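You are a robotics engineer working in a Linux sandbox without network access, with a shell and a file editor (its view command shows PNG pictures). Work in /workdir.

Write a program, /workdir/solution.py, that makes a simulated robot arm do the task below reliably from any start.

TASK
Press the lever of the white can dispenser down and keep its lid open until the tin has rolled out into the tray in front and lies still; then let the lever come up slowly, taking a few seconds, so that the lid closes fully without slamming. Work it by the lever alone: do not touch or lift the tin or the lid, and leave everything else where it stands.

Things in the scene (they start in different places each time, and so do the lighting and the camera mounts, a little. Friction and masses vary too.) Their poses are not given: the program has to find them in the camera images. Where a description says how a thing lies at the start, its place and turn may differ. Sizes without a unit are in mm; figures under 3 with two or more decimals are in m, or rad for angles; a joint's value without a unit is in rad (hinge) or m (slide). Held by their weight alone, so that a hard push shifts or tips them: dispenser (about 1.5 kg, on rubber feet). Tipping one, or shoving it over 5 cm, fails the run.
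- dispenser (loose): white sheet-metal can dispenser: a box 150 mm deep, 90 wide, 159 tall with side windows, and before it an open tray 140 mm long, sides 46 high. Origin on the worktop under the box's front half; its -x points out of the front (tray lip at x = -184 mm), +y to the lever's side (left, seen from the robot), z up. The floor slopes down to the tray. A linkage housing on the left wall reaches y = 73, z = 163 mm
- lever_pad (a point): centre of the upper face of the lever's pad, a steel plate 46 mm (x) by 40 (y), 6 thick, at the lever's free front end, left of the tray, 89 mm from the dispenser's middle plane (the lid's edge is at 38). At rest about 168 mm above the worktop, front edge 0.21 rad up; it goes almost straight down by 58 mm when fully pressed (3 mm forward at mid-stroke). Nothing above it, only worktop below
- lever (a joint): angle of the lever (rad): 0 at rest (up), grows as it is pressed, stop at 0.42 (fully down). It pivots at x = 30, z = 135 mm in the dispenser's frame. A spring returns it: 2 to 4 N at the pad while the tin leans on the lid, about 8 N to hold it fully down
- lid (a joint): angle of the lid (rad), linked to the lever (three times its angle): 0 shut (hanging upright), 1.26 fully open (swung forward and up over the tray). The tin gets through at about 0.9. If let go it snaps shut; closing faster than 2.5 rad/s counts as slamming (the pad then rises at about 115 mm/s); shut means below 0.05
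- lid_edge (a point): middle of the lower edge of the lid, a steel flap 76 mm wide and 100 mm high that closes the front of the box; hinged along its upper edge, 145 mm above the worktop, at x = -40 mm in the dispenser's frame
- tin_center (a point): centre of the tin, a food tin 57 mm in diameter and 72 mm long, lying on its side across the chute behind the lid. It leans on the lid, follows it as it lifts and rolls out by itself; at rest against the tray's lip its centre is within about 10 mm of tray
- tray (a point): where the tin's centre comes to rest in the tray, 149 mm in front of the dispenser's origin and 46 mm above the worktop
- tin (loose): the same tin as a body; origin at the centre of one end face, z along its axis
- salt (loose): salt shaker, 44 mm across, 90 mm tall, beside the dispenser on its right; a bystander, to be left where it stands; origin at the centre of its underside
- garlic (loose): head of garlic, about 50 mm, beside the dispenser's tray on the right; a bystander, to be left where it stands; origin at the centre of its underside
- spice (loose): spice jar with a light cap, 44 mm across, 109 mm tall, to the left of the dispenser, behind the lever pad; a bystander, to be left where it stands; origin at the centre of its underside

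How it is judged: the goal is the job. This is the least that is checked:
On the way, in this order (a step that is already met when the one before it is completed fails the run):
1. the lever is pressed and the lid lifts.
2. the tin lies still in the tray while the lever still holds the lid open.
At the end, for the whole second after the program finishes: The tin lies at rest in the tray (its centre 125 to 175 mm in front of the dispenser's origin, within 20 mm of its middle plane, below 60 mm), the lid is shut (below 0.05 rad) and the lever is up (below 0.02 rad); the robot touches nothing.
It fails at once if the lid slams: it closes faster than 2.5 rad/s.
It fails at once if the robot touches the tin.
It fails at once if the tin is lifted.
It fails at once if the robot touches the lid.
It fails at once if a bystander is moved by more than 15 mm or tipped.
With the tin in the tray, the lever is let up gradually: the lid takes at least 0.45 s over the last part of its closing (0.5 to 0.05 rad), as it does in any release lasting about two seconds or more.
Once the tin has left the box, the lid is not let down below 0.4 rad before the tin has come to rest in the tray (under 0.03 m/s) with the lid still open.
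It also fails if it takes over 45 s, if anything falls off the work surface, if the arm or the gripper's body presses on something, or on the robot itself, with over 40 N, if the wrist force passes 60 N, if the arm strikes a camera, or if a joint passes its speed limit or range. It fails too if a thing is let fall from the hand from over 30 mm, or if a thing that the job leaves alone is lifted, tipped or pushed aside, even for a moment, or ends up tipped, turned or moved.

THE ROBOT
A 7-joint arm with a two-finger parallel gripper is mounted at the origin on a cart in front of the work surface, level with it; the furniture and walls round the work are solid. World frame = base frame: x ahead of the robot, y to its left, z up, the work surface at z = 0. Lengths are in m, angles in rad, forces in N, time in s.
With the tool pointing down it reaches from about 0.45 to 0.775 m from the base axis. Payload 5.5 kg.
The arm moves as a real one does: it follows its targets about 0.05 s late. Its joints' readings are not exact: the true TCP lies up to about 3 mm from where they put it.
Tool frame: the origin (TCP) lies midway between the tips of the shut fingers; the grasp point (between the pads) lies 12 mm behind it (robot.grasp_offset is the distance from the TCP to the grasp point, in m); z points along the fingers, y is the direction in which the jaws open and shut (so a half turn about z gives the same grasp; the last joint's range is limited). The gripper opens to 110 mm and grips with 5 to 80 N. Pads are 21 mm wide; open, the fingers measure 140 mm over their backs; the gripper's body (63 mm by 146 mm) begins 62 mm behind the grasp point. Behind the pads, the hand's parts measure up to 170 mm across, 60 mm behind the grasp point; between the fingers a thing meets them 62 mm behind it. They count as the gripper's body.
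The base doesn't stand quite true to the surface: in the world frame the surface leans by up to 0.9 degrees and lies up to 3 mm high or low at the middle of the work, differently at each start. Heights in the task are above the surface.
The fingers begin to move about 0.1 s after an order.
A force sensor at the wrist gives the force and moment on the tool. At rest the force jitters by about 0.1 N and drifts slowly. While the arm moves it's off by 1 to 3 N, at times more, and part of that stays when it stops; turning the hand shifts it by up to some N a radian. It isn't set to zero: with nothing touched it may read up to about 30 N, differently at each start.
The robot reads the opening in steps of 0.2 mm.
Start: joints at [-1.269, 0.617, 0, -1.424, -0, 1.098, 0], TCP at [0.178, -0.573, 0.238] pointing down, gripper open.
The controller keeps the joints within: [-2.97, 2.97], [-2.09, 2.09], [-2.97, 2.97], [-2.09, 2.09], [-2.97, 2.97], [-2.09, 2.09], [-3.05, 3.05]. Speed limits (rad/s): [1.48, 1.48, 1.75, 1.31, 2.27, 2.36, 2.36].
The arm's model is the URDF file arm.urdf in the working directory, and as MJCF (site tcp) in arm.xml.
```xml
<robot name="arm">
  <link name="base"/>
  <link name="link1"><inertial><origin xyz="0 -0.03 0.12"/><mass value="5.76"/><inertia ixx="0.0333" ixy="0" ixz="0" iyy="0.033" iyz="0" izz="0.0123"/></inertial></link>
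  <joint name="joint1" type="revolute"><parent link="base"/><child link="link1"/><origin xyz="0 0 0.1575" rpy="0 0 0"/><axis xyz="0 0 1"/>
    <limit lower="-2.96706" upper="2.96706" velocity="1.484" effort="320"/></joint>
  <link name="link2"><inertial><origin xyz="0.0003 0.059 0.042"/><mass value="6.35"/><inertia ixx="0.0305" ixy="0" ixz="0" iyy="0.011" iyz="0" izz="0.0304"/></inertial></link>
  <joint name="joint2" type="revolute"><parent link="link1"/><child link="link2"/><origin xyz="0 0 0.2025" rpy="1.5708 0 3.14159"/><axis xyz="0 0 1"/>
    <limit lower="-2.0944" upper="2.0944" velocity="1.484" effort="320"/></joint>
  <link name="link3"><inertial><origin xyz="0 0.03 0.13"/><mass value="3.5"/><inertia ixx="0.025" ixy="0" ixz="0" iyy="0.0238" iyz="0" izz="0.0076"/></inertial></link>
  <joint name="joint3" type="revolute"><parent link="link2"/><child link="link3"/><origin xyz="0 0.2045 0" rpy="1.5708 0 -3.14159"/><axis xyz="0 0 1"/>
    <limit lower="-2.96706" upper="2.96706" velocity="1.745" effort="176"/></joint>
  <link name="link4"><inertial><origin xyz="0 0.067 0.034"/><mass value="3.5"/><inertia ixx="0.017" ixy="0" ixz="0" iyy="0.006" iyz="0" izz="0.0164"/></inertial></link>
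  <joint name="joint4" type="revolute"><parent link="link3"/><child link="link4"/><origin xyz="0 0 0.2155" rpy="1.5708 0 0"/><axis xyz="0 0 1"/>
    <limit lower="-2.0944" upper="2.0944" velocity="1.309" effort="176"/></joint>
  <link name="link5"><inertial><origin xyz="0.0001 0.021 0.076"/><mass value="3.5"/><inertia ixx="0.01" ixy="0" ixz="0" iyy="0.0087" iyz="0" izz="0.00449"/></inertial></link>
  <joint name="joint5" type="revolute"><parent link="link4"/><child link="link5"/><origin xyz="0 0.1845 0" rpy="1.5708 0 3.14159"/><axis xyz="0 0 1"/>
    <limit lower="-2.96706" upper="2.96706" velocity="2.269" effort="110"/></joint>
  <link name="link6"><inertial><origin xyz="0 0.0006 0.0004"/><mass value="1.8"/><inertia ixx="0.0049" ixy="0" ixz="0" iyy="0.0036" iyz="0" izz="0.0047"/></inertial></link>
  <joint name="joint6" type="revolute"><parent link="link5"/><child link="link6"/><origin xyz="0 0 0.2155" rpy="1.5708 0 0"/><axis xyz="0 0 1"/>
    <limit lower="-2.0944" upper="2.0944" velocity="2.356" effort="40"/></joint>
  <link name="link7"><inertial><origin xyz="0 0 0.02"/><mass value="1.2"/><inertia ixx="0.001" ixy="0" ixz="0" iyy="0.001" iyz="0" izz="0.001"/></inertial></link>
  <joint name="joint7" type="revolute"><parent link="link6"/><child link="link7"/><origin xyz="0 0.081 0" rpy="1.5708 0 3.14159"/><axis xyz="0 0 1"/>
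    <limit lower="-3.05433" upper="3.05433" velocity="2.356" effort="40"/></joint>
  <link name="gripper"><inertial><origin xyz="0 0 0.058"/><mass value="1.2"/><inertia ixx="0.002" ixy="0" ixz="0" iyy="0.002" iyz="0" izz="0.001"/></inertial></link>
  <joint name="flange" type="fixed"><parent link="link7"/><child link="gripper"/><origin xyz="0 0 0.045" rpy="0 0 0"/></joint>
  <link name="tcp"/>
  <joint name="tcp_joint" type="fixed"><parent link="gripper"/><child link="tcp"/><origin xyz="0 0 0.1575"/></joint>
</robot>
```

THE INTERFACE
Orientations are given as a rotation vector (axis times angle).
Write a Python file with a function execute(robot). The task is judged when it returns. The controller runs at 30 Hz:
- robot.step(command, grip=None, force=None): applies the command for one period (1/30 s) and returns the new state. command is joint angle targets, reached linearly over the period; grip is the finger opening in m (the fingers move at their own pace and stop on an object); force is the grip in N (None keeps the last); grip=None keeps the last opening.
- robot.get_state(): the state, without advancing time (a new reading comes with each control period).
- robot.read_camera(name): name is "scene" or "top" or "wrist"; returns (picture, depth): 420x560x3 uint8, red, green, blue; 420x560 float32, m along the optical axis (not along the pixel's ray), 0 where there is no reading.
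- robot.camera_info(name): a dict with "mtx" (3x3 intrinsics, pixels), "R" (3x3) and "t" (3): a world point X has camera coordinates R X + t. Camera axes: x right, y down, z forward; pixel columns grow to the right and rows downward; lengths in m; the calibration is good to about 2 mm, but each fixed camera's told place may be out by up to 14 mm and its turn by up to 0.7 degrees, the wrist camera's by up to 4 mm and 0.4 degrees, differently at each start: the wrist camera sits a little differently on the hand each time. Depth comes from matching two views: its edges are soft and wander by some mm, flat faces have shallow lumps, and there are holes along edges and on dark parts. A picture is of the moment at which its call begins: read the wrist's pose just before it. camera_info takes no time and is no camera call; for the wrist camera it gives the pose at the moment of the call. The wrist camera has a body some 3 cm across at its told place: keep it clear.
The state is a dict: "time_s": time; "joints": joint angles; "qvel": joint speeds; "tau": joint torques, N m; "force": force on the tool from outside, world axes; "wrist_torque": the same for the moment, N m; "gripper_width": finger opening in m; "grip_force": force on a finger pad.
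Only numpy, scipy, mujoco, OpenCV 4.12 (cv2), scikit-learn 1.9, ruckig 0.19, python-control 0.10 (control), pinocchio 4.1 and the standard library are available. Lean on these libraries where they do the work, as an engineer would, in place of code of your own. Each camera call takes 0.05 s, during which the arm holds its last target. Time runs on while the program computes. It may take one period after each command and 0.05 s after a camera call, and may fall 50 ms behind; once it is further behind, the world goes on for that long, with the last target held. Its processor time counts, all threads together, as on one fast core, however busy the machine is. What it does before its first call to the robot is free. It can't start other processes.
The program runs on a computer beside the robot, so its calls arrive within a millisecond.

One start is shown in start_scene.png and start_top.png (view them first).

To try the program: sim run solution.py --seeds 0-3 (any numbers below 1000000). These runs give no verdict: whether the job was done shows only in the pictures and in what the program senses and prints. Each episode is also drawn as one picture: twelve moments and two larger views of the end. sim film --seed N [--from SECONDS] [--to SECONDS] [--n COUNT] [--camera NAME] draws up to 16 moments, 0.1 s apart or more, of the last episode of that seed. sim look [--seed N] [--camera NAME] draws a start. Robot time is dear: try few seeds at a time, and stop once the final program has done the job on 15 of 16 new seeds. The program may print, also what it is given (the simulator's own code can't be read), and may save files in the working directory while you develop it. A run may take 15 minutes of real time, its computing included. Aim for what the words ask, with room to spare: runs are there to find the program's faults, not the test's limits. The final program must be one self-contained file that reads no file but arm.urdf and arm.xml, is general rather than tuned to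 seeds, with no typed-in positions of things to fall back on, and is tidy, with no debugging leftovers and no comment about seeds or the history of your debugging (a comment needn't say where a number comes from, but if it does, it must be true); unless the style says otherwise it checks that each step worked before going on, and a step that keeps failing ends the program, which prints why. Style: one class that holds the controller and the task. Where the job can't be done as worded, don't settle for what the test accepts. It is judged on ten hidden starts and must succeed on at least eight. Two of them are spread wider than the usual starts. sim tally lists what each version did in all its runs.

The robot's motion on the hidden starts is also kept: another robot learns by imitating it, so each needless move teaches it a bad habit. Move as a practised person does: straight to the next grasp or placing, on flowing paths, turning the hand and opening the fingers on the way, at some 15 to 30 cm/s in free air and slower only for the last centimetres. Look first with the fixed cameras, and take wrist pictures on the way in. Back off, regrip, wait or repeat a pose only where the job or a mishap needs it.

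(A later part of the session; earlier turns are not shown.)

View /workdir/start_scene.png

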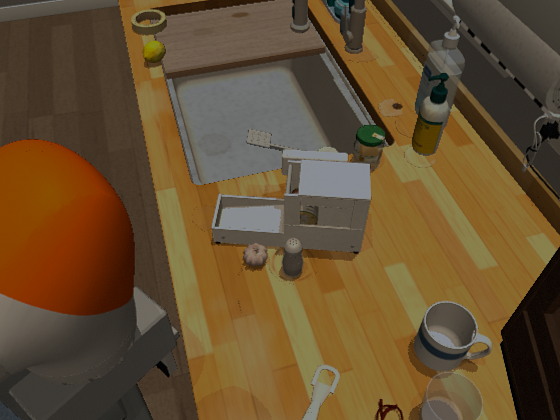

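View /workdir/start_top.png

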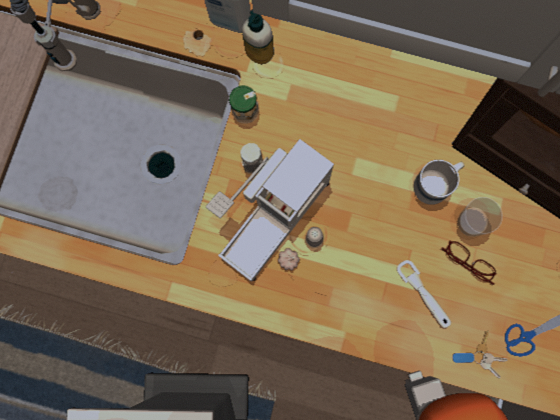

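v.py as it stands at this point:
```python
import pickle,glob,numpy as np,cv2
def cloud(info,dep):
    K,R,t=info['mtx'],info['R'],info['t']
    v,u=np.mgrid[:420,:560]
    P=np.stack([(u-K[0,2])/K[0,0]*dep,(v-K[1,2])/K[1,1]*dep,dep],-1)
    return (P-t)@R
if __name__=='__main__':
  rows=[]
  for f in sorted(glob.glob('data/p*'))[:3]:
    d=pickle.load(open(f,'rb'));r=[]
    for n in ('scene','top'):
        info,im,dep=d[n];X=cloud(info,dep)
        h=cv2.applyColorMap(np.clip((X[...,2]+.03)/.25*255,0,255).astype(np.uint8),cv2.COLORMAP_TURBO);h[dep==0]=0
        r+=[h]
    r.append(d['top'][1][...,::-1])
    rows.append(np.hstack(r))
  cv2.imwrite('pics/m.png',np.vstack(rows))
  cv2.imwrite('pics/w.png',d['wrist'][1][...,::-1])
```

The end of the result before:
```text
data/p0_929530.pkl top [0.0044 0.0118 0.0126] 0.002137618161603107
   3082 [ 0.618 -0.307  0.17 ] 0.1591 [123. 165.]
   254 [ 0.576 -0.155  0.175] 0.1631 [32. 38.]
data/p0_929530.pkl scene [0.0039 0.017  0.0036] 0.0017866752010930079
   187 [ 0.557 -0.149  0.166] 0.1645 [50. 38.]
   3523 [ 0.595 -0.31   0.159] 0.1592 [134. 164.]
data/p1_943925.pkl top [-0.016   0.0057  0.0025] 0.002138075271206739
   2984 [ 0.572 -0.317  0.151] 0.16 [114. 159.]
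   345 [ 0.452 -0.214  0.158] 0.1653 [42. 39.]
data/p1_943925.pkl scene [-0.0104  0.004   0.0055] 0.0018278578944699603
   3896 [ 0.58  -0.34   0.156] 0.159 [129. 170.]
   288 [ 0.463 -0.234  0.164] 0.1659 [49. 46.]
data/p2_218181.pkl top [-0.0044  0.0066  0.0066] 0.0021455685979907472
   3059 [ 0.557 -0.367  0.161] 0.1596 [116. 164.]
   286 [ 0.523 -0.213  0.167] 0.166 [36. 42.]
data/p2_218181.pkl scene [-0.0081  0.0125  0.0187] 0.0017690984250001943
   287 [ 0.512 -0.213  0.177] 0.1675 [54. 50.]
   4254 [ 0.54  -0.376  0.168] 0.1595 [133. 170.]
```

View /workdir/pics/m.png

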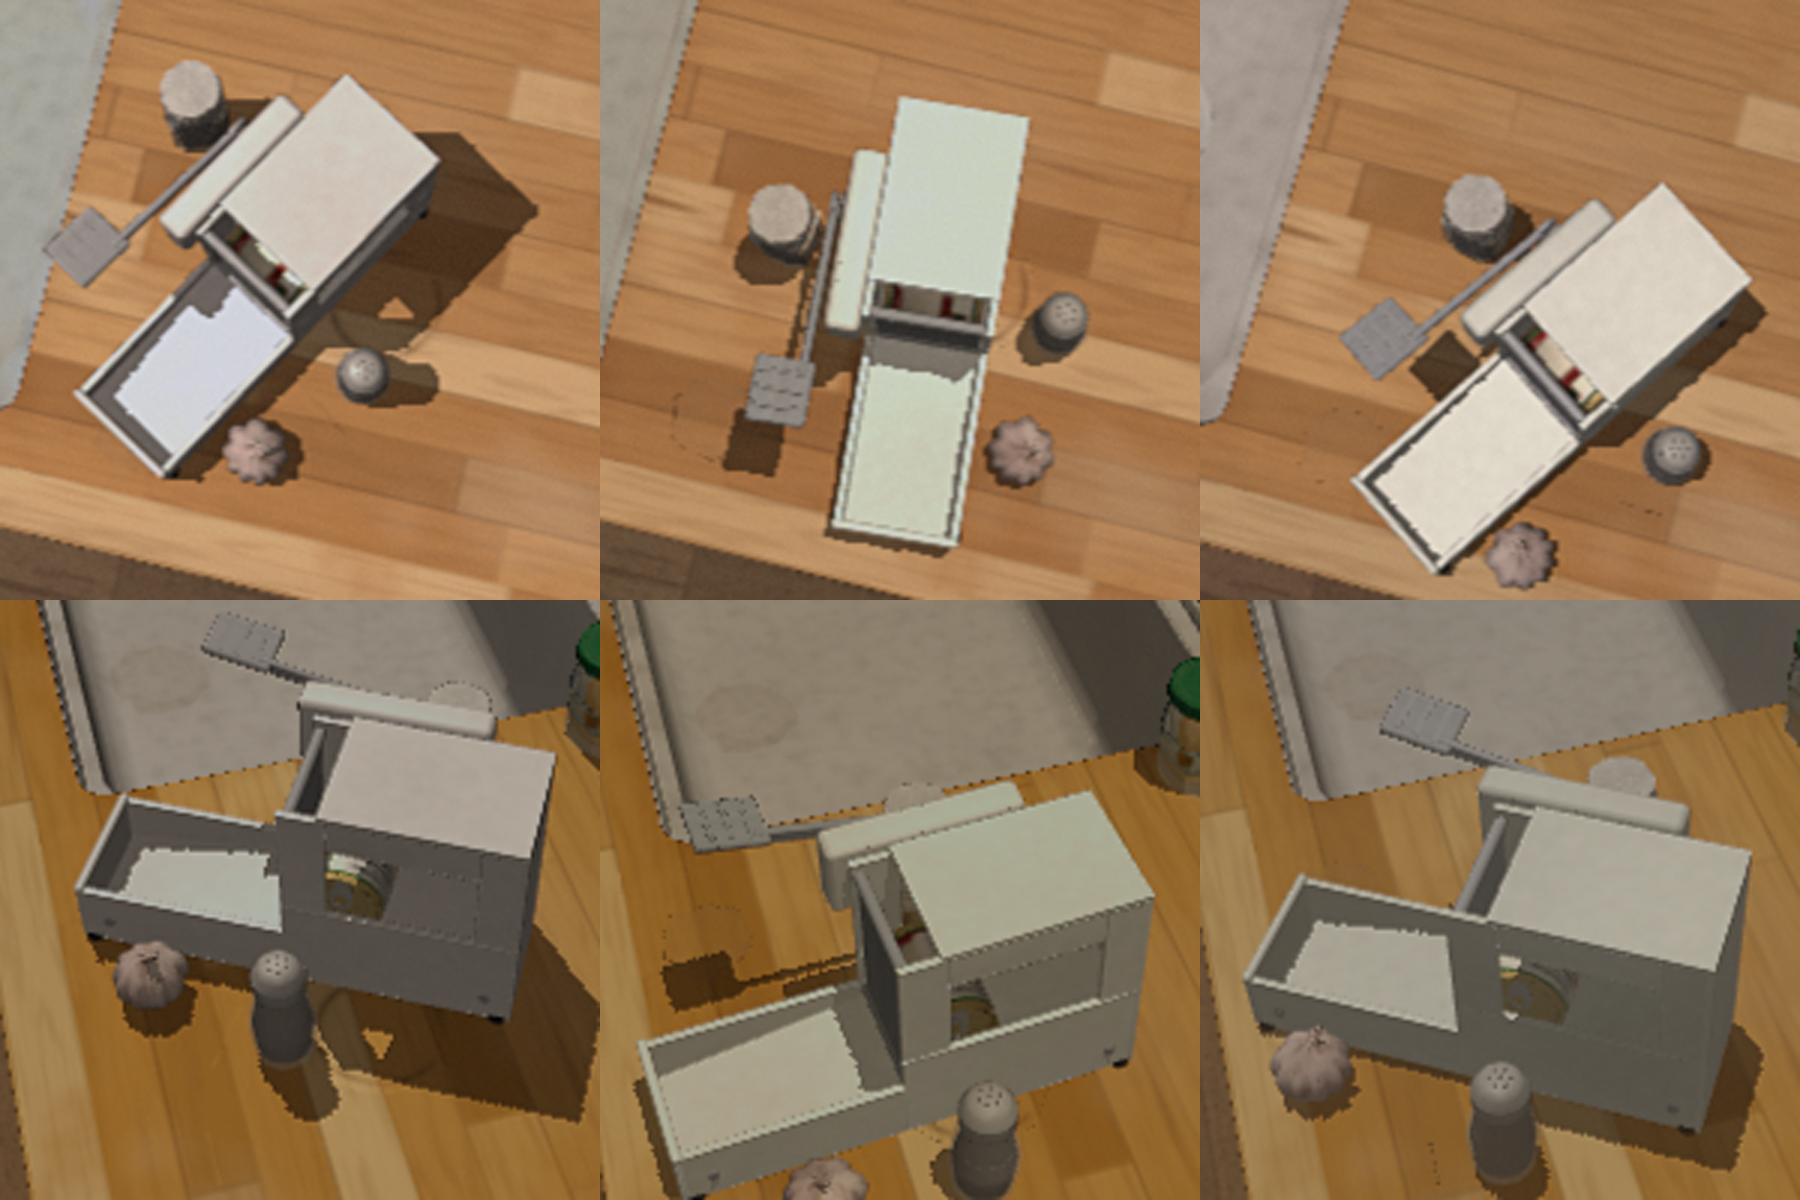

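```bash
cd /workdir; cat > solution.py <<'E'
"""Dispense a tin: press the dispenser's lever, wait for the tin, let the lever up slowly.

The top camera finds the dispenser, the wrist camera finds the lever's pad on the way in,
the shut fingertips work the pad along its arc, and the scene camera watches the tray.
"""
import cv2
import mujoco
import numpy as np
from scipy import ndimage, optimize
from scipy.interpolate import BPoly
from scipy.spatial.transform import Rotation

DT = 1 / 30
UP = np.array([0.0, 0.0, 1.0])

# The dispenser, in its own frame (m, rad). Areas are (x_min, x_max, y_min, y_max).
PIVOT = np.array([0.030, 0.089, 0.135])
PAD = np.array([-0.105, 0.089, 0.168])
PAD_TILT = 0.21
HINGE = np.array([-0.040, 0.0, 0.145])
TRAY = np.array([-0.149, 0.0, 0.046])
TIN_RADIUS = 0.0285
ROOF_HEIGHT = 0.159
BOX_AREA = (-0.044, 0.106, -0.045, 0.045)
HOUSING_AREA = (-0.052, 0.068, 0.045, 0.073)
PAD_AREA = (-0.128, -0.082, 0.069, 0.109)
TRAY_AREA = (-0.184, -0.044, -0.045, 0.045)

# The pad lies outside the feet, so pushing on the lever's stop (0.42) could tip the dispenser.
PRESS_ANGLE = 0.38
PRESS_FORCE_LIMIT = 11.5
TOUCH_FORCE = 1.2
TOUCH_SPEED = 0.025
TRAVEL_SPEED = 0.20
PRESS_TIME = 1.5
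RELEASE_TIME = 3.2
MIN_WRIST_RADIUS = 0.43
WRIST_TO_TCP = 0.2835


class TaskError(Exception):
    """A step did not work and the task cannot go on."""


def inside(points, area, margin=0.0):
    x, y = points[..., 0], points[..., 1]
    return ((x > area[0] - margin) & (x < area[1] + margin)
            & (y > area[2] - margin) & (y < area[3] + margin))


def turn(axis, angle):
    return Rotation.from_euler(axis, angle).as_matrix()


def pad_at(lever):
    """Centre of the pad in the dispenser's frame at a lever angle."""
    return PIVOT + turn("y", -lever) @ (PAD - PIVOT)


def fit_plane(points, tolerances):
    """Coefficients of z = a x + b y + c, dropping outliers at each tolerance in turn."""
    design = np.c_[points[:, :2], np.ones(len(points))]
    plane = np.array([0.0, 0.0, np.median(points[:, 2])])
    for tolerance in tolerances:
        near = np.abs(design @ plane - points[:, 2]) < tolerance
        plane = np.linalg.lstsq(design[near], points[near, 2], rcond=None)[0]
    return plane


class CanDispenserTask:
    def __init__(self, robot):
        self.robot = robot
        self.model = mujoco.MjModel.from_xml_path("arm.xml")
        self.data = mujoco.MjData(self.model)
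        self.state = robot.get_state()
        self.joints = np.array(self.state["joints"])
        position, rotation = self.forward(self.joints)
        # The commanded pose is (x, y, z, heading); the heading points to the wrist camera's side.
        self.pose = np.r_[position, np.arctan2(-rotation[1, 0], -rotation[0, 0])]
        self.velocity = np.zeros(4)

    # ---- Arm ----

    def forward(self, joints):
        self.data.qpos[:] = joints
        mujoco.mj_kinematics(self.model, self.data)
        site = self.data.site("tcp")
        return site.xpos.copy(), site.xmat.reshape(3, 3).copy()

    def inverse(self, pose):
        """Joints for a pose, fingers down; near the base the hand leans to spare the elbow."""
        position = pose[:3]
        radius = np.hypot(*position[:2])
        lean = np.arcsin(max(0.0, MIN_WRIST_RADIUS - radius) / WRIST_TO_TCP)
        rotation = (Rotation.from_rotvec(lean * np.cross(UP, position) / radius).as_matrix()
                    @ turn("z", pose[3]) @ turn("y", np.pi))
        joints = self.joints.copy()
        free = [0, 1, 3, 4, 5, 6]
        jacobian = np.zeros((6, 7))
        for _ in range(20):
            at, facing = self.forward(joints)
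            error = np.r_[position - at, Rotation.from_matrix(rotation @ facing.T).as_rotvec()]
            if np.abs(error).max() < 1e-5:
                return joints
            mujoco.mj_comPos(self.model, self.data)
            mujoco.mj_jacSite(self.model, self.data, jacobian[:3], jacobian[3:], 0)
            joints[free] += np.linalg.solve(jacobian[:, free], error)
        raise TaskError(f"the arm cannot reach {position.round(3)}")

    def command(self, pose):
        """Send the shut hand to a pose for one period."""
        self.joints = self.inverse(pose)
        self.velocity = (pose - self.pose) / DT
        self.pose = pose
        self.state = self.robot.step(self.joints, grip=0.0, force=20.0)

    def glide(self, position, heading, duration, end_velocity=(0.0, 0.0, 0.0)):
        """Move along a quintic that starts at the present velocity."""
        steps = int(np.ceil(duration / DT))
        path = BPoly.from_derivatives([0, steps * DT], [
            [self.pose, self.velocity, np.zeros(4)],
            [np.r_[position, heading], np.r_[end_velocity, 0.0], np.zeros(4)]])
        for pose in path(np.arange(1, steps + 1) * DT):
            self.command(pose)

    def tcp(self):
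        return self.forward(self.state["joints"])[0]

    # ---- Cameras ----

    def capture(self, camera):
        """A camera's picture, its pixels as world points, and the mask of valid depths."""
        info = self.robot.camera_info(camera)
        picture, depth = self.robot.read_camera(camera)
        matrix, rotation, shift = (np.asarray(info[key], np.float32) for key in ("mtx", "R", "t"))
        rows, columns = np.indices(depth.shape, np.float32)
        points = np.dstack([(columns - matrix[0, 2]) / matrix[0, 0] * depth,
                            (rows - matrix[1, 2]) / matrix[1, 1] * depth, depth])
        return picture, (points - shift) @ rotation, depth > 0

    def find_dispenser(self, camera):
        """The dispenser's origin and axes as a fixed camera sees them."""
        _, points, valid = self.capture(camera)
        points = points[valid]
        points = points[(np.hypot(points[:, 0], points[:, 1]) < 1.0) & (points[:, 0] > 0.1)]
        plane = fit_plane(points[np.abs(points[:, 2]) < 0.04][::7], (0.02, 0.008, 0.004))
        heights = points[:, 2] - points[:, :2] @ plane[:2] - plane[2]

        cell = 0.004
        corner = points[:, :2].min(axis=0)
        cells = np.rint((points[:, :2] - corner) / cell).astype(int)
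        height_map = np.zeros(cells.max(axis=0) + 1)
        np.maximum.at(height_map, tuple(cells.T), heights)
        height_map = ndimage.grey_closing(height_map, size=2)
        high = np.abs(height_map - ROOF_HEIGHT) < 0.02
        low = (height_map > 0.012) & (height_map < 0.06)
        high_map, low_map = (ndimage.gaussian_filter(m.astype(float), 1.0) for m in (high, low))

        grid = np.mgrid[-0.21:0.135:0.005, -0.075:0.135:0.005].reshape(2, -1).T
        is_high = inside(grid, BOX_AREA) | inside(grid, HOUSING_AREA) | inside(grid, PAD_AREA)
        is_low = inside(grid, TRAY_AREA)

        def mismatch(place):
            spots = ((grid @ turn("z", place[2])[:2, :2].T + place[:2] - corner) / cell).T
            return (np.sum((ndimage.map_coordinates(high_map, spots, order=1) - is_high) ** 2)
                    + 0.3 * np.sum((ndimage.map_coordinates(low_map, spots, order=1) - is_low) ** 2)
                    ) / is_high.sum()

        roof_middle = grid[inside(grid, BOX_AREA) | inside(grid, HOUSING_AREA)].mean(axis=0)
        labels, _ = ndimage.label(high)
        areas = np.bincount(labels.ravel()) * cell ** 2
        guesses = []
        for label in np.flatnonzero((areas > 0.008) & (areas < 0.03)):
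            middle = corner + cell * np.argwhere(labels == label).mean(axis=0)
            guesses += [np.r_[middle - turn("z", yaw)[:2, :2] @ roof_middle, yaw]
                        for yaw in np.arange(-np.pi, np.pi, 0.15)]
        if not guesses:
            raise TaskError(f"the {camera} camera shows nothing like the dispenser's roof")
        guess = min(guesses, key=mismatch)
        simplex = guess + np.vstack([np.zeros(3), np.diag([0.008, 0.008, 0.08])])
        fit = optimize.minimize(mismatch, guess, method="Nelder-Mead",
                                options={"initial_simplex": simplex, "xatol": 1e-3, "fatol": 1e-3})
        print(camera, "fit", fit.x.round(4), round(fit.fun, 3), fit.nfev)
        if fit.fun > 0.6:
            raise TaskError(f"nothing in the {camera} camera's view has the dispenser's shape")
        origin = np.r_[fit.x[:2], fit.x[:2] @ plane[:2] + plane[2]]
        return origin, turn("z", fit.x[2])


def execute(robot):
    CanDispenserTask(robot).run()
E
cat > off.py <<'E'
import pickle,glob,time,numpy as np,solution as S
class R:
    def __init__(s,d): s.d=d
    def get_state(s): return s.d['state']
    def camera_info(s,n): return s.d[n][0]
    def read_camera(s,n): return s.d[n][1:]
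for f in sorted(glob.glob('data/p*')):
    T=S.CanDispenserTask(R(pickle.load(open(f,'rb'))))
    print(T.pose, T.inverse(T.pose))
    for c in ('top','scene'):
        t=time.process_time();o,A=T.find_dispenser(c);print('   pad',(o+A@S.PAD).round(4),time.process_time()-t)
E
OMP_NUM_THREADS=1 python off.py
```

```text
[ 0.17836307 -0.57289686  0.23750542 -1.26896693] [-1.26897879e+00  6.18259627e-01  1.19440404e-05 -1.42279242e+00
 -9.97142106e-06  1.10053795e+00  2.03181232e-06]
top fit [ 0.5864 -0.2911 -0.8162] 0.294 59
   pad [ 0.5793 -0.1536  0.1798] 0.10832260900000001
scene fit [ 0.5669 -0.2845 -0.8133] 0.303 51
   pad [ 0.5594 -0.1471  0.1689] 0.08358204999999996
[ 0.17835    -0.57289811  0.23750106 -1.26899147] [-1.26899413e+00  6.18258615e-01  2.73709566e-06 -1.42280635e+00
 -4.00345373e-06  1.10052503e+00  1.03104721e-06]
top fit [ 0.5379 -0.322  -0.2015] 0.272 59
   pad [ 0.4528 -0.2138  0.16  ] 0.09598037799999992
scene fit [ 0.5498 -0.3371 -0.2192] 0.307 62
   pad [ 0.4667 -0.2274  0.1666] 0.08619608000000001
[ 0.17835727 -0.57291587  0.23751415 -1.26901612] [-1.26900468e+00  6.18285311e-01  2.29456343e-05 -1.42272467e+00
 -1.71609530e-05  1.10058002e+00  3.75750192e-05]
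top fit [ 0.5262 -0.3497 -0.8683] 0.259 54
   pad [ 0.5263 -0.212   0.1701] 0.08391023899999994
scene fit [ 0.5135 -0.3484 -0.8655] 0.323 58
   pad [ 0.5132 -0.2107  0.1785] 0.08752068000000013
```

```bash
cd /workdir; python - <<'E'
s=open('solution.py').read()
s=s.replace('''        return origin, turn("z", fit.x[2])

''','''        return origin, turn("z", fit.x[2])

    def find_pad(self, expected, axes):
        """Centre of the resting pad in a wrist picture, or None if it is not near `expected`."""
        _, points, valid = self.capture("wrist")
        points = (points[valid] - expected.astype(np.float32)) @ axes.astype(np.float32)
        reach, cell = 0.08, 0.002
        points = points[inside(points, (-reach, reach, -reach, reach)) & (np.abs(points[:, 2]) < 0.025)]
        seen = np.zeros((81, 81), np.float32)
        seen[tuple(np.rint((points[:, :2] + reach) / cell).astype(int).T)] = 1
        # The plate with free space round it; the lever's arm is too thin to matter.
        plate = np.pad(np.ones((23, 21), np.float32), 5)
        match = cv2.matchTemplate(seen, plate, cv2.TM_CCOEFF_NORMED)
        print("pad match", match.max())
        if match.max() < 0.6:
            return None
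        middle = (np.argwhere(match > 0.95 * match.max()).mean(axis=0) + (16, 15)) * cell - reach
        face = points[inside(points[:, :2] - middle, (-0.014, 0.014, -0.012, 0.012))]
        height = np.median(face[:, 2] + (face[:, 0] - middle[0]) * np.tan(PAD_TILT))
        return expected + axes @ np.r_[middle, height]

    def find_tin(self, view):
        """The tin's x in the dispenser's frame if the scene camera shows it in the tray, else None."""
        origin, axes = view
        _, points, valid = self.capture("scene")
        points = (points[valid] - origin.astype(np.float32)) @ axes.astype(np.float32)
        top = points[inside(points, TRAY_AREA, -0.008) & (points[:, 2] > 0.058) & (points[:, 2] < 0.088)]
        print("tin", round(self.state["time_s"], 2), len(top), top.mean(0).round(4) if len(top) else "")
        return top[:, 0].mean() if len(top) > 100 else None

    # ---- Task ----

    def approach(self, pad, axes, heading):
        """Swing over the pad, and correct its place with a wrist picture as the hand turns down."""
        above = pad + 0.085 * UP
        way = above - self.pose[:3]
        along = way / np.linalg.norm(way)
        self.glide(above - 0.02 * along, heading, 0.3 + np.linalg.norm(way) / TRAVEL_SPEED,
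                   0.06 * along - 0.05 * UP)
        seen = self.find_pad(pad, axes)
        if seen is None:
            raise TaskError("the wrist camera does not show the lever's pad")
        print("pad", pad.round(4), seen.round(4))
        self.glide(seen + 0.018 * UP, heading, 0.8, -TOUCH_SPEED * UP)
        return seen

    def touch(self, pad):
        """Descend until the pad pushes back; return the place of contact and the force's zero."""
        forces = []
        while self.pose[2] > pad[2] - 0.012:
            self.command(self.pose - [0, 0, TOUCH_SPEED * DT, 0])
            forces.append(self.state["force"][2])
            if len(forces) > 8:
                zero = np.median(forces[-9:-2])
                if min(forces[-2:]) - zero > TOUCH_FORCE:
                    return self.tcp() + 2 * TOUCH_SPEED * DT * UP, zero
        raise TaskError("the fingers did not meet the lever's pad")

    def run(self):
        origin, axes = self.find_dispenser("top")
        view = self.find_dispenser("scene")
        heading = np.arctan2(axes[1, 0], axes[0, 0])
        pad = self.approach(origin + axes @ PAD, axes, heading)
        contact, zero = self.touch(pad)
        print("contact", self.state["time_s"], contact - pad, zero)
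        contact[:2] = pad[:2]
        length = np.linalg.norm(PAD - PIVOT)
        start = (contact[2] - self.pose[2]) / length
        def follow(a, b, T, v0, v1):
            n = int(T / DT)
            path = BPoly.from_derivatives([0, n * DT], [[a, v0], [b, v1]])
            for lever in path(np.arange(1, n + 1) * DT):
                self.command(np.r_[contact + axes @ (pad_at(lever) - PAD), heading])
                if self.state["force"][2] - zero > PRESS_FORCE_LIMIT and b > a:
                    print("limit"); break
            return lever
        lever = follow(start, PRESS_ANGLE, PRESS_TIME, TOUCH_SPEED / length, 0)
        for i in range(20):
            self.find_tin(view)
            self.command(self.pose)
        self.capture("wrist")
        follow(lever, -0.02, RELEASE_TIME, 0, -0.1)
        self.glide(pad + 0.08 * UP, heading, 0.9)
        print(self.find_pad(pad, axes))
        self.find_tin(view)

''')
open('solution.py','w').write(s)
E
cat > mk.sh <<'E'
# builds dev.py = solution.py + logging proxy
sed 's/^def execute(robot):/def _execute(robot):/' solution.py > dev.py
cat >> dev.py <<'P'

import pickle, glob
class Log:
    def __init__(s, r): s.r=r; s.steps=[]; s.cams=[]
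    def get_state(s): return s.r.get_state()
    def camera_info(s,n): return s.r.camera_info(n)
    def read_camera(s,n):
        i=s.r.camera_info(n); t=s.r.get_state()['time_s']; o=s.r.read_camera(n); s.cams.append((n,t,i)+tuple(o)); return o
    def step(s,q,**k):
        st=s.r.step(q,**k); s.steps.append((np.array(q),st)); return st
def execute(robot):
    L=Log(robot)
    try: _execute(L)
    finally:
        f='data/r%02d.pkl'%len(glob.glob('data/r*')); pickle.dump((L.steps,L.cams),open(f,'wb')); print(f)
P
E
sh mk.sh; sim run dev.py --seeds 0
```

```text
seed 0: ran (13.27 s)
  peaks (forces smoothed over 0.04 s; joint_speed as a share of its limit): {'wrist_N': 9.74, 'joint_speed': 0.37}
  printed:
    top fit [ 0.5275 -0.3497 -0.8699] 0.273 56
    scene fit [ 0.5133 -0.3498 -0.8652] 0.319 51
    pad match 0.78834414
    pad [ 0.5278 -0.212   0.1701] [ 0.5129 -0.2115  0.1749]
    contact 4.55 [8.20152325e-06 7.40099854e-05 1.63419402e-03] -18.39611061524398
    tin 6.05 556 [-0.1473 -0.014   0.0715]
    tin 6.13 576 [-0.1456 -0.0145  0.0707]
    tin 6.22 564 [-0.1466 -0.0133  0.0717]
    tin 6.3 592 [-0.1462 -0.015   0.0717]
    tin 6.38 533 [-0.1465 -0.0146  0.071 ]
    tin 6.47 538 [-0.148  -0.0125  0.072 ]
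    tin 6.55 543 [-0.1471 -0.0131  0.071 ]
    tin 6.63 551 [-0.1472 -0.015   0.0716]
    tin 6.72 557 [-0.1454 -0.0143  0.0712]
    tin 6.8 564 [-0.1465 -0.0137  0.0714]
    tin 6.88 545 [-0.149  -0.0134  0.0714]
    tin 6.97 558 [-0.1477 -0.0134  0.0717]
    tin 7.05 564 [-0.1466 -0.0147  0.0715]
    tin 7.13 556 [-0.1457 -0.0146  0.0713]
    tin 7.22 579 [-0.1454 -0.0134  0.0717]
    tin 7.3 560 [-0.1471 -0.014   0.0717]
    tin 7.38 582 [-0.1456 -0.0143  0.0722]
    tin 7.47 560 [-0.1465 -0.0132  0.0719]
    tin 7.55 562 [-0.1471 -0.0142  0.0715]
    tin 7.63 552 [-0.1478 -0.0143  0.0718]
    pad match 0.8213669
    [ 0.50959383 -0.20904913  0.17545998]
    tin 11.87 820 [-0.144  -0.005   0.0708]
    data/r00.pkl
seed 0 drawn, picture: /workdir/pics/film_4_0.png
1 run
```

View /workdir/pics/film_4_0.png

```bash
cd /workdir; cat > an.py <<'E'
import sys,pickle,numpy as np,cv2,solution as S,mujoco
from v import cloud
m=mujoco.MjModel.from_xml_path('arm.xml');d=mujoco.MjData(m)
def fk(q): d.qpos[:]=q;mujoco.mj_kinematics(m,d);return d.site_xpos[0].copy()
def load(i): return pickle.load(open('data/r%02d.pkl'%i,'rb'))
if __name__=='__main__':
    st,cams=load(int(sys.argv[1]))
    for k,(q,s) in enumerate(st):
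        if 2.6<s['time_s']<6.4 or k%5==0: print('%.2f'%s['time_s'],(fk(q)*1e3).round(1),(fk(s['joints'])*1e3).round(1),(s['force']-st[0][1]['force']).round(1),s['gripper_width'])
    W=[c for c in cams if c[0]=='wrist'];a=[];b=[]
    for c in W:
        X=cloud(c[2],c[4]);h=cv2.applyColorMap(np.clip((X[...,2]+.03)/.3*255,0,255).astype(np.uint8),cv2.COLORMAP_TURBO);h[c[4]==0]=0
        a.append(c[3][...,::-1]);b.append(h)
    cv2.imwrite('pics/m.png',np.vstack([np.hstack(a),np.hstack(b)]))
E
python an.py 0
```

View /workdir/pics/m.png

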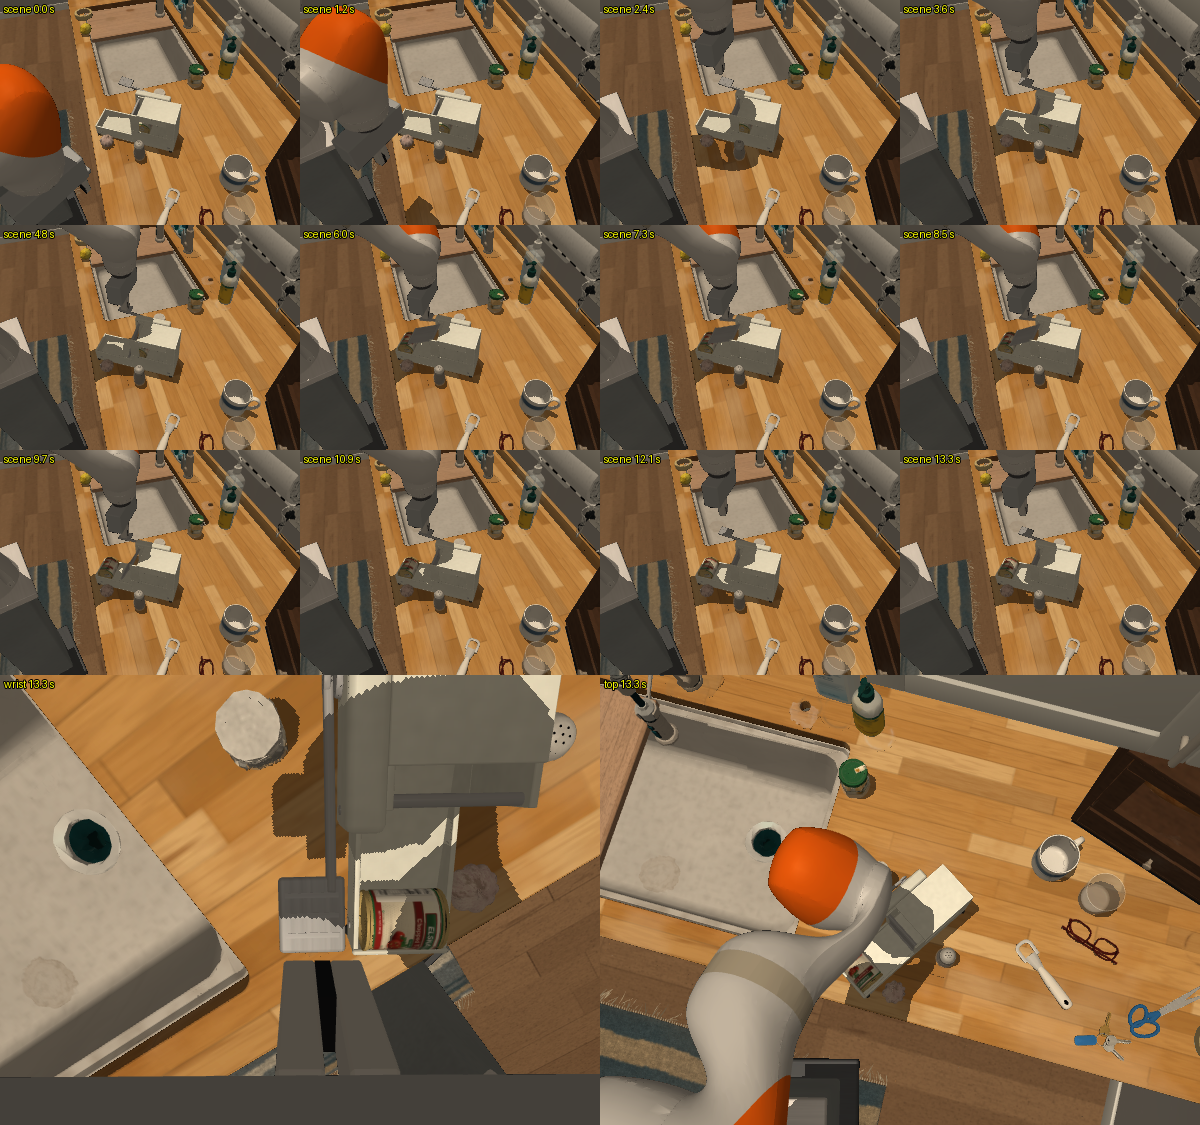

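```text
0.13 [ 178.4 -572.9  237.5] [ 178.3 -572.9  237.5] [0. 0. 0.] 0.110594
0.30 [ 179.3 -572.   237.7] [ 178.8 -572.4  237.6] [-0.5 -0.5 -0. ] 0.084458
0.47 [ 183.5 -567.6  238.7] [ 181.9 -569.2  238.4] [-0.6 -0.7 -0.4] 0.01694
0.63 [ 192.7 -558.1  240.9] [ 189.7 -561.2  240.2] [-1.1  0.1 -0.8] 0.000484
0.80 [ 207.7 -542.6  244.2] [ 203.2 -547.3  243.2] [-1.3 -0.4 -1.1] 0.000484
0.97 [ 228.5 -521.1  248.7] [ 222.5 -527.3  247.4] [-2.  -1.5 -1.4] 0.000484
1.13 [ 254.5 -494.3  254. ] [ 247.2 -501.8  252.6] [ 0.1  0.3 -0.6] 0.000484
1.30 [ 284.6 -463.2  259.8] [ 276.4 -471.7  258.3] [-2.3 -0.7 -0.6] 0.000484
1.47 [ 317.5 -429.2  265.5] [ 308.8 -438.3  264.1] [-0.1 -0.5 -0.7] 0.000484
1.63 [ 351.5 -394.1  270.7] [ 342.7 -403.4  269.5] [ 0.2 -0.1  1.6] 0.000484
1.80 [ 384.9 -359.6  274.9] [ 376.4 -368.5  273.9] [-1.2  0.8 -0.6] 0.000484
1.97 [ 416.2 -327.3  277.5] [ 408.3 -335.4  277. ] [ 1.4 -1.  -0.4] 0.000484
2.13 [ 444.  -298.6  278.2] [ 437.1 -305.7  278.3] [-0.5  0.5  0.8] 0.000484
2.30 [ 467.2 -274.6  276.9] [ 461.6 -280.4  277.4] [0.2 1.7 1. ] 0.000484
2.47 [ 485.4 -255.8  273.3] [ 481.2 -260.2  274.5] [0.2 0.8 0.1] 0.000484
2.63 [ 498.7 -242.   267.8] [ 495.7 -245.1  269.4] [ 0.2  0.1 -0.1] 0.000484
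2.67 [ 500.9 -239.8  266.5] [ 498.1 -242.7  268.2] [ 0.1  0.5 -0.3] 0.000484
2.70 [ 502.9 -237.8  265.1] [ 500.3 -240.4  266.9] [-0.1  0.9 -0.9] 0.000484
2.73 [ 504.7 -235.8  263.7] [ 502.3 -238.3  265.6] [ 0.7  0.9 -1.3] 0.000484
2.77 [ 506.4 -234.1  262.2] [ 504.2 -236.4  264.1] [ 0.9  1.5 -1. ] 0.000484
2.80 [ 508.1 -232.4  260.7] [ 505.9 -234.6  262.7] [ 0.7  0.2 -1. ] 0.000484
2.83 [ 509.6 -230.8  259.2] [ 507.6 -232.9  261.2] [ 0.2  0.8 -0.1] 0.000484
2.87 [ 511.1 -229.3  257.6] [ 509.2 -231.2  259.7] [-0.  -0.5  0.2] 0.000484
2.90 [ 512.5 -227.8  256. ] [ 510.6 -229.7  258.1] [ 0.3 -0.5  0.2] 0.000484
2.93 [ 513.9 -226.4  254.4] [ 512.1 -228.2  256.5] [ 0.1  0.5 -0. ] 0.000484
3.02 [ 515.3 -224.9  252.8] [ 514.1 -226.   254.1] [-2.  -2.3  2. ] 0.000484
3.05 [ 516.6 -223.5  251.1] [ 515.  -225.3  253.2] [-0.9 -1.8  1.7] 0.000484
3.08 [ 517.7 -222.1  249.2] [ 516.2 -224.1  251.7] [0.4 0.6 1.1] 0.000484
3.12 [ 518.7 -220.8  247. ] [ 517.4 -222.7  249.8] [0.5 0.1 0. ] 0.000484
3.15 [ 519.4 -219.6  244.5] [ 518.4 -221.3  247.7] [0.5 0.1 0.1] 0.000484
3.18 [ 520.  -218.4  241.8] [ 519.3 -220.   245.3] [ 0.2 -0.3  0.2] 0.000484
3.22 [ 520.2 -217.4  238.7] [ 519.8 -218.8  242.6] [-0.1 -0.7  1.1] 0.000484
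3.25 [ 520.3 -216.4  235.4] [ 520.2 -217.7  239.7] [ 0.5 -0.1  1. ] 0.000484
3.28 [ 520.1 -215.5  231.9] [ 520.4 -216.7  236.5] [ 0.8 -0.1  0.3] 0.000484
3.32 [ 519.8 -214.8  228.3] [ 520.3 -215.8  233. ] [ 1.1 -1.3  0.2] 0.000484
3.35 [ 519.3 -214.1  224.6] [ 520.  -215.   229.4] [-0.2 -1.1  0.4] 0.000484
3.38 [ 518.6 -213.5  220.8] [ 519.5 -214.3  225.7] [-0.1 -0.  -0.5] 0.000484
3.42 [ 517.9 -213.   217.1] [ 518.9 -213.7  222. ] [-1.2 -0.1  0.5] 0.000484
3.45 [ 517.2 -212.6  213.5] [ 518.2 -213.1  218.2] [-0.5  0.2  0.7] 0.000484
3.48 [ 516.4 -212.3  210.1] [ 517.4 -212.7  214.6] [-0.1  1.2 -0.8] 0.000484
3.52 [ 515.6 -212.   206.9] [ 516.6 -212.4  211.1] [ 0.4  0.7 -1.4] 0.000484
3.55 [ 514.9 -211.8  204. ] [ 515.8 -212.1  207.9] [ 0.  -0.6 -1.6] 0.000484
3.58 [ 514.3 -211.7  201.5] [ 515.1 -211.9  204.9] [-0.4 -0.  -0.9] 0.000484
3.62 [ 513.8 -211.6  199.3] [ 514.4 -211.7  202.2] [-0.8 -0.2 -2. ] 0.000484
3.65 [ 513.4 -211.5  197.4] [ 513.9 -211.6  199.9] [-0.9  0.  -1.5] 0.000484
3.68 [ 513.2 -211.5  195.9] [ 513.5 -211.5  197.9] [-0.5  0.  -0.8] 0.000484
3.72 [ 513.  -211.5  194.7] [ 513.2 -211.5  196.4] [-0.6 -0.2 -0.9] 0.000484
3.75 [ 512.9 -211.5  193.7] [ 513.  -211.5  195.1] [-0.5  0.2 -1.1] 0.000484
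3.78 [ 512.9 -211.5  192.9] [ 512.9 -211.4  194. ] [-0.3 -0.3 -0.1] 0.000484
3.82 [ 512.9 -211.5  192. ] [ 512.9 -211.4  193.1] [ 0.4 -0.1 -0.3] 0.000484
3.85 [ 512.9 -211.5  191.2] [ 512.9 -211.4  192.2] [ 0.1 -0.2  0.1] 0.000484
3.88 [ 512.9 -211.5  190.4] [ 512.9 -211.5  191.4] [ 0.1 -0.2 -0.1] 0.000484
3.92 [ 512.9 -211.5  189.5] [ 512.9 -211.5  190.6] [-0.   0.1 -0.6] 0.000484
3.95 [ 512.9 -211.5  188.7] [ 512.9 -211.4  189.8] [-0.3  0.3 -0.3] 0.000484
3.98 [ 512.9 -211.5  187.9] [ 512.9 -211.5  189. ] [-0.6  0.2  0.2] 0.000484
4.02 [ 512.9 -211.5  187. ] [ 512.9 -211.4  188.1] [-0.5  0.7  0.2] 0.000484
4.05 [ 512.9 -211.5  186.2] [ 512.9 -211.4  187.3] [-0.1  0.1 -0. ] 0.000484
4.08 [ 512.9 -211.5  185.4] [ 512.9 -211.5  186.5] [-0.  -0.4 -0. ] 0.000484
4.12 [ 512.9 -211.5  184.5] [ 512.9 -211.5  185.6] [ 0.1 -0.4 -0. ] 0.000484
4.15 [ 512.9 -211.5  183.7] [ 512.9 -211.5  184.8] [-0.  -0.3 -0.1] 0.000484
4.18 [ 512.9 -211.5  182.9] [ 512.9 -211.5  184. ] [-0.  -0.5 -0.1] 0.000484
4.22 [ 512.9 -211.5  182. ] [ 512.9 -211.5  183.1] [ 0.1 -0.3  0.3] 0.000484
4.25 [ 512.9 -211.5  181.2] [ 512.9 -211.5  182.3] [ 0.1 -0.4  0.3] 0.000484
4.28 [ 512.9 -211.5  180.4] [ 512.9 -211.5  181.5] [-0.  -0.  -0.2] 0.000484
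4.32 [ 512.9 -211.5  179.5] [ 512.9 -211.5  180.6] [-0.1  0.1 -0.3] 0.000484
4.35 [ 512.9 -211.5  178.7] [ 512.9 -211.5  179.8] [-0.2 -0.4 -0.7] 0.000484
4.38 [ 512.9 -211.5  177.9] [ 512.9 -211.5  179. ] [-0.9  0.3 -0.4] 0.000484
4.42 [ 512.9 -211.5  177. ] [ 512.9 -211.5  178.1] [-0.8  0.3 -0.2] 0.000484
4.45 [ 512.9 -211.5  176.2] [ 512.9 -211.5  177.3] [ 0.1  0.3 -0.6] 0.000484
4.48 [ 512.9 -211.5  175.4] [ 512.9 -211.5  176.5] [-0.2  0.3 -0.3] 0.000484
4.52 [ 512.9 -211.5  174.5] [ 512.9 -211.5  175.6] [-0.4  0.3  2. ] 0.000484
4.55 [ 512.9 -211.5  173.7] [ 512.9 -211.4  174.8] [-1.3  3.2  5.2] 0.000484
4.58 [ 512.4 -210.8  172.9] [ 512.9 -211.2  174.1] [-1.   1.7  4.7] 0.000484
4.62 [ 512.3 -210.7  172. ] [ 512.7 -211.   173.2] [ 0.3 -0.5  4.5] 0.000484
4.65 [ 512.1 -210.5  171. ] [ 512.5 -210.8  172.4] [ 1.  -1.   4.2] 0.000484
4.68 [ 512.  -210.4  170. ] [ 512.4 -210.7  171.5] [ 0.3 -1.5  4.8] 0.000484
4.72 [ 511.9 -210.2  168.9] [ 512.3 -210.5  170.5] [ 0.4 -0.7  4.8] 0.000484
4.75 [ 511.7 -210.   167.7] [ 512.1 -210.3  169.4] [ 0.2 -1.   5. ] 0.000484
4.78 [ 511.6 -209.9  166.5] [ 512.  -210.2  168.2] [ 0.1 -0.7  4.5] 0.000484
4.82 [ 511.5 -209.7  165.2] [ 511.8 -210.   167. ] [ 0.3 -0.3  4.5] 0.000484
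4.85 [ 511.3 -209.6  163.9] [ 511.7 -209.9  165.8] [ 0.3 -0.6  4.5] 0.000484
4.88 [ 511.2 -209.4  162.6] [ 511.6 -209.7  164.5] [ 0.3 -0.3  5.2] 0.000484
4.92 [ 511.1 -209.3  161.2] [ 511.4 -209.5  163.2] [0.2 0.3 5.2] 0.000484
4.95 [ 511.  -209.2  159.8] [ 511.3 -209.4  161.8] [0.  0.6 5. ] 0.000484
4.98 [ 510.9 -209.   158.4] [ 511.2 -209.2  160.4] [0.2 0.4 5.5] 0.000484
5.02 [ 510.8 -208.9  156.9] [ 511.  -209.1  159. ] [-0.1  0.3  5. ] 0.000484
5.05 [ 510.7 -208.8  155.5] [ 510.9 -209.   157.6] [-0.6  0.7  5.2] 0.000484
5.08 [ 510.6 -208.7  154. ] [ 510.8 -208.8  156.1] [-0.7  1.   4.7] 0.000484
5.12 [ 510.6 -208.6  152.5] [ 510.8 -208.7  154.6] [-1.6  1.4  5. ] 0.000484
5.15 [ 510.5 -208.6  151. ] [ 510.7 -208.6  153.1] [-2.3  1.1  4.6] 0.000484
5.18 [ 510.5 -208.5  149.5] [ 510.6 -208.5  151.6] [-1.5  0.7  5.2] 0.000484
5.22 [ 510.4 -208.5  148. ] [ 510.5 -208.5  150.1] [-0.8  1.4  5.8] 0.000484
5.25 [ 510.4 -208.4  146.5] [ 510.5 -208.4  148.6] [-1.6  1.1  5.9] 0.000484
5.28 [ 510.4 -208.4  145.1] [ 510.4 -208.3  147.1] [-1.3  2.2  5.3] 0.000484
5.32 [ 510.4 -208.4  143.6] [ 510.4 -208.3  145.6] [-1.5  2.9  4.8] 0.000484
5.35 [ 510.4 -208.4  142.2] [ 510.4 -208.2  144.2] [-2.2  3.6  6.6] 0.000484
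5.38 [ 510.4 -208.4  140.7] [ 510.3 -208.2  142.7] [-2.6  4.   6.5] 0.000484
5.42 [ 510.4 -208.5  139.4] [ 510.3 -208.2  141.3] [-3.   4.2  5.8] 0.000484
5.45 [ 510.4 -208.5  138. ] [ 510.3 -208.2  139.9] [-3.1  3.8  6.7] 0.000484
5.48 [ 510.5 -208.6  136.7] [ 510.4 -208.3  138.5] [-3.2  3.6  6.5] 0.000484
5.52 [ 510.5 -208.6  135.4] [ 510.4 -208.3  137.2] [-3.6  3.5  7. ] 0.000484
5.55 [ 510.6 -208.7  134.2] [ 510.4 -208.3  135.9] [-3.2  4.4  7.2] 0.000484
5.58 [ 510.6 -208.7  133. ] [ 510.5 -208.4  134.7] [-3.7  4.4  7.4] 0.000484
5.62 [ 510.7 -208.8  131.9] [ 510.5 -208.4  133.5] [-3.8  4.8  7.1] 0.000484
5.65 [ 510.7 -208.9  130.8] [ 510.6 -208.5  132.3] [-3.9  3.9  6.9] 0.000484
5.68 [ 510.8 -208.9  129.8] [ 510.6 -208.6  131.3] [-2.9  4.5  7.4] 0.000484
5.72 [ 510.9 -209.   128.9] [ 510.7 -208.7  130.2] [-3.   3.7  7.2] 0.000484
5.75 [ 510.9 -209.1  128. ] [ 510.7 -208.7  129.3] [-3.2  4.1  7.2] 0.000484
5.78 [ 511.  -209.2  127.2] [ 510.8 -208.8  128.4] [-4.2  5.6  7.8] 0.000484
5.82 [ 511.  -209.2  126.5] [ 510.8 -208.8  127.6] [-3.6  5.1  6.9] 0.000484
5.85 [ 511.1 -209.3  125.9] [ 510.9 -208.9  126.8] [-3.6  5.3  6.6] 0.000484
5.88 [ 511.1 -209.3  125.4] [ 510.9 -208.9  126.2] [-3.5  5.   7.1] 0.000484
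5.92 [ 511.2 -209.4  124.9] [ 511.  -209.   125.6] [-3.4  5.1  6.9] 0.000484
5.95 [ 511.2 -209.4  124.5] [ 511.  -209.   125.1] [-3.2  5.3  6.8] 0.000484
5.98 [ 511.2 -209.4  124.3] [ 511.  -209.   124.7] [-3.5  5.5  6.9] 0.000484
6.02 [ 511.2 -209.5  124.1] [ 511.1 -209.1  124.4] [-3.7  5.7  6.7] 0.000484
6.05 [ 511.3 -209.5  124.1] [ 511.1 -209.1  124.2] [-3.8  5.5  6.6] 0.000484
6.13 [ 511.3 -209.5  124.1] [ 511.1 -209.1  124.1] [-3.9  5.7  6.6] 0.000484
6.22 [ 511.3 -209.5  124.1] [ 511.1 -209.1  124.1] [-3.9  5.7  6.6] 0.000484
6.30 [ 511.3 -209.5  124.1] [ 511.1 -209.1  124.1] [-4.   5.8  6.7] 0.000484
6.38 [ 511.3 -209.5  124.1] [ 511.1 -209.1  124.1] [-3.9  5.8  6.6] 0.000484
6.80 [ 511.3 -209.5  124.1] [ 511.1 -209.1  124.1] [-3.9  5.8  6.8] 0.000484
7.22 [ 511.3 -209.5  124.1] [ 511.1 -209.1  124.1] [-4.   5.8  6.6] 0.000484
7.63 [ 511.3 -209.5  124.1] [ 511.1 -209.1  124.1] [-3.9  5.8  6.7] 0.000484
7.90 [ 511.2 -209.4  124.3] [ 511.1 -209.1  124.2] [-4.1  6.1  6.6] 0.000484
8.07 [ 511.2 -209.4  125.1] [ 511.  -209.   124.9] [-4.   6.2  6.6] 0.000484
8.23 [ 511.1 -209.2  126.4] [ 510.9 -208.9  126.1] [-3.9  6.   6.9] 0.000484
8.40 [ 510.9 -209.1  128.3] [ 510.8 -208.7  127.8] [-3.9  5.5  7. ] 0.000484
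8.57 [ 510.8 -208.9  130.6] [ 510.7 -208.6  130. ] [-3.4  5.4  6.2] 0.000484
8.73 [ 510.6 -208.7  133.3] [ 510.5 -208.4  132.7] [-3.   5.1  6.8] 0.000484
8.90 [ 510.5 -208.6  136.4] [ 510.4 -208.3  135.6] [-3.3  4.3  6.3] 0.000484
9.07 [ 510.4 -208.5  139.7] [ 510.3 -208.2  138.9] [-3.5  3.6  6.5] 0.000484
9.23 [ 510.4 -208.4  143.3] [ 510.3 -208.2  142.4] [-2.9  3.7  6.2] 0.000484
9.40 [ 510.4 -208.5  147. ] [ 510.4 -208.3  146.1] [-2.4  2.5  6. ] 0.000484
9.57 [ 510.5 -208.6  150.8] [ 510.5 -208.5  149.9] [-1.4  1.3  5.4] 0.000484
9.73 [ 510.7 -208.8  154.7] [ 510.7 -208.7  153.8] [-1.2  0.6  5.1] 0.000484
9.90 [ 510.9 -209.   158.6] [ 510.9 -209.   157.7] [-1.3  0.4  4.9] 0.000484
10.07 [ 511.2 -209.4  162.4] [ 511.2 -209.4  161.5] [-0.3  0.1  4.5] 0.000484
10.23 [ 511.6 -209.8  166. ] [ 511.6 -209.8  165.2] [-0.6 -0.3  4.6] 0.000484
10.40 [ 512.  -210.3  169.5] [ 512.  -210.3  168.8] [-0.  -0.6  4.5] 0.000484
10.57 [ 512.4 -210.8  172.7] [ 512.4 -210.8  172.1] [ 0.5 -1.4  4.2] 0.000484
10.73 [ 512.8 -211.3  175.7] [ 512.9 -211.3  175.1] [ 1.  -1.6  4.1] 0.000484
10.90 [ 513.2 -211.8  178.3] [ 513.1 -211.7  177.6] [ 0.1 -0.1 -0.2] 0.000484
11.07 [ 513.6 -212.2  181.3] [ 513.5 -212.1  180.2] [ 0.1 -0.  -1.2] 0.000484
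11.23 [ 513.7 -212.4  193.6] [ 513.6 -212.3  189.1] [-0.7  0.8 -1.3] 0.000484
11.40 [ 513.5 -212.1  216.4] [ 513.6 -212.2  209.8] [ 0.1 -0.7 -1.5] 0.000484
11.57 [ 513.2 -211.8  239.9] [ 513.3 -211.9  234.3] [-0.7  0.2  0.3] 0.000484
11.73 [ 513.  -211.5  253. ] [ 513.1 -211.6  250.9] [ 0.8 -0.9  1.4] 0.000484
```

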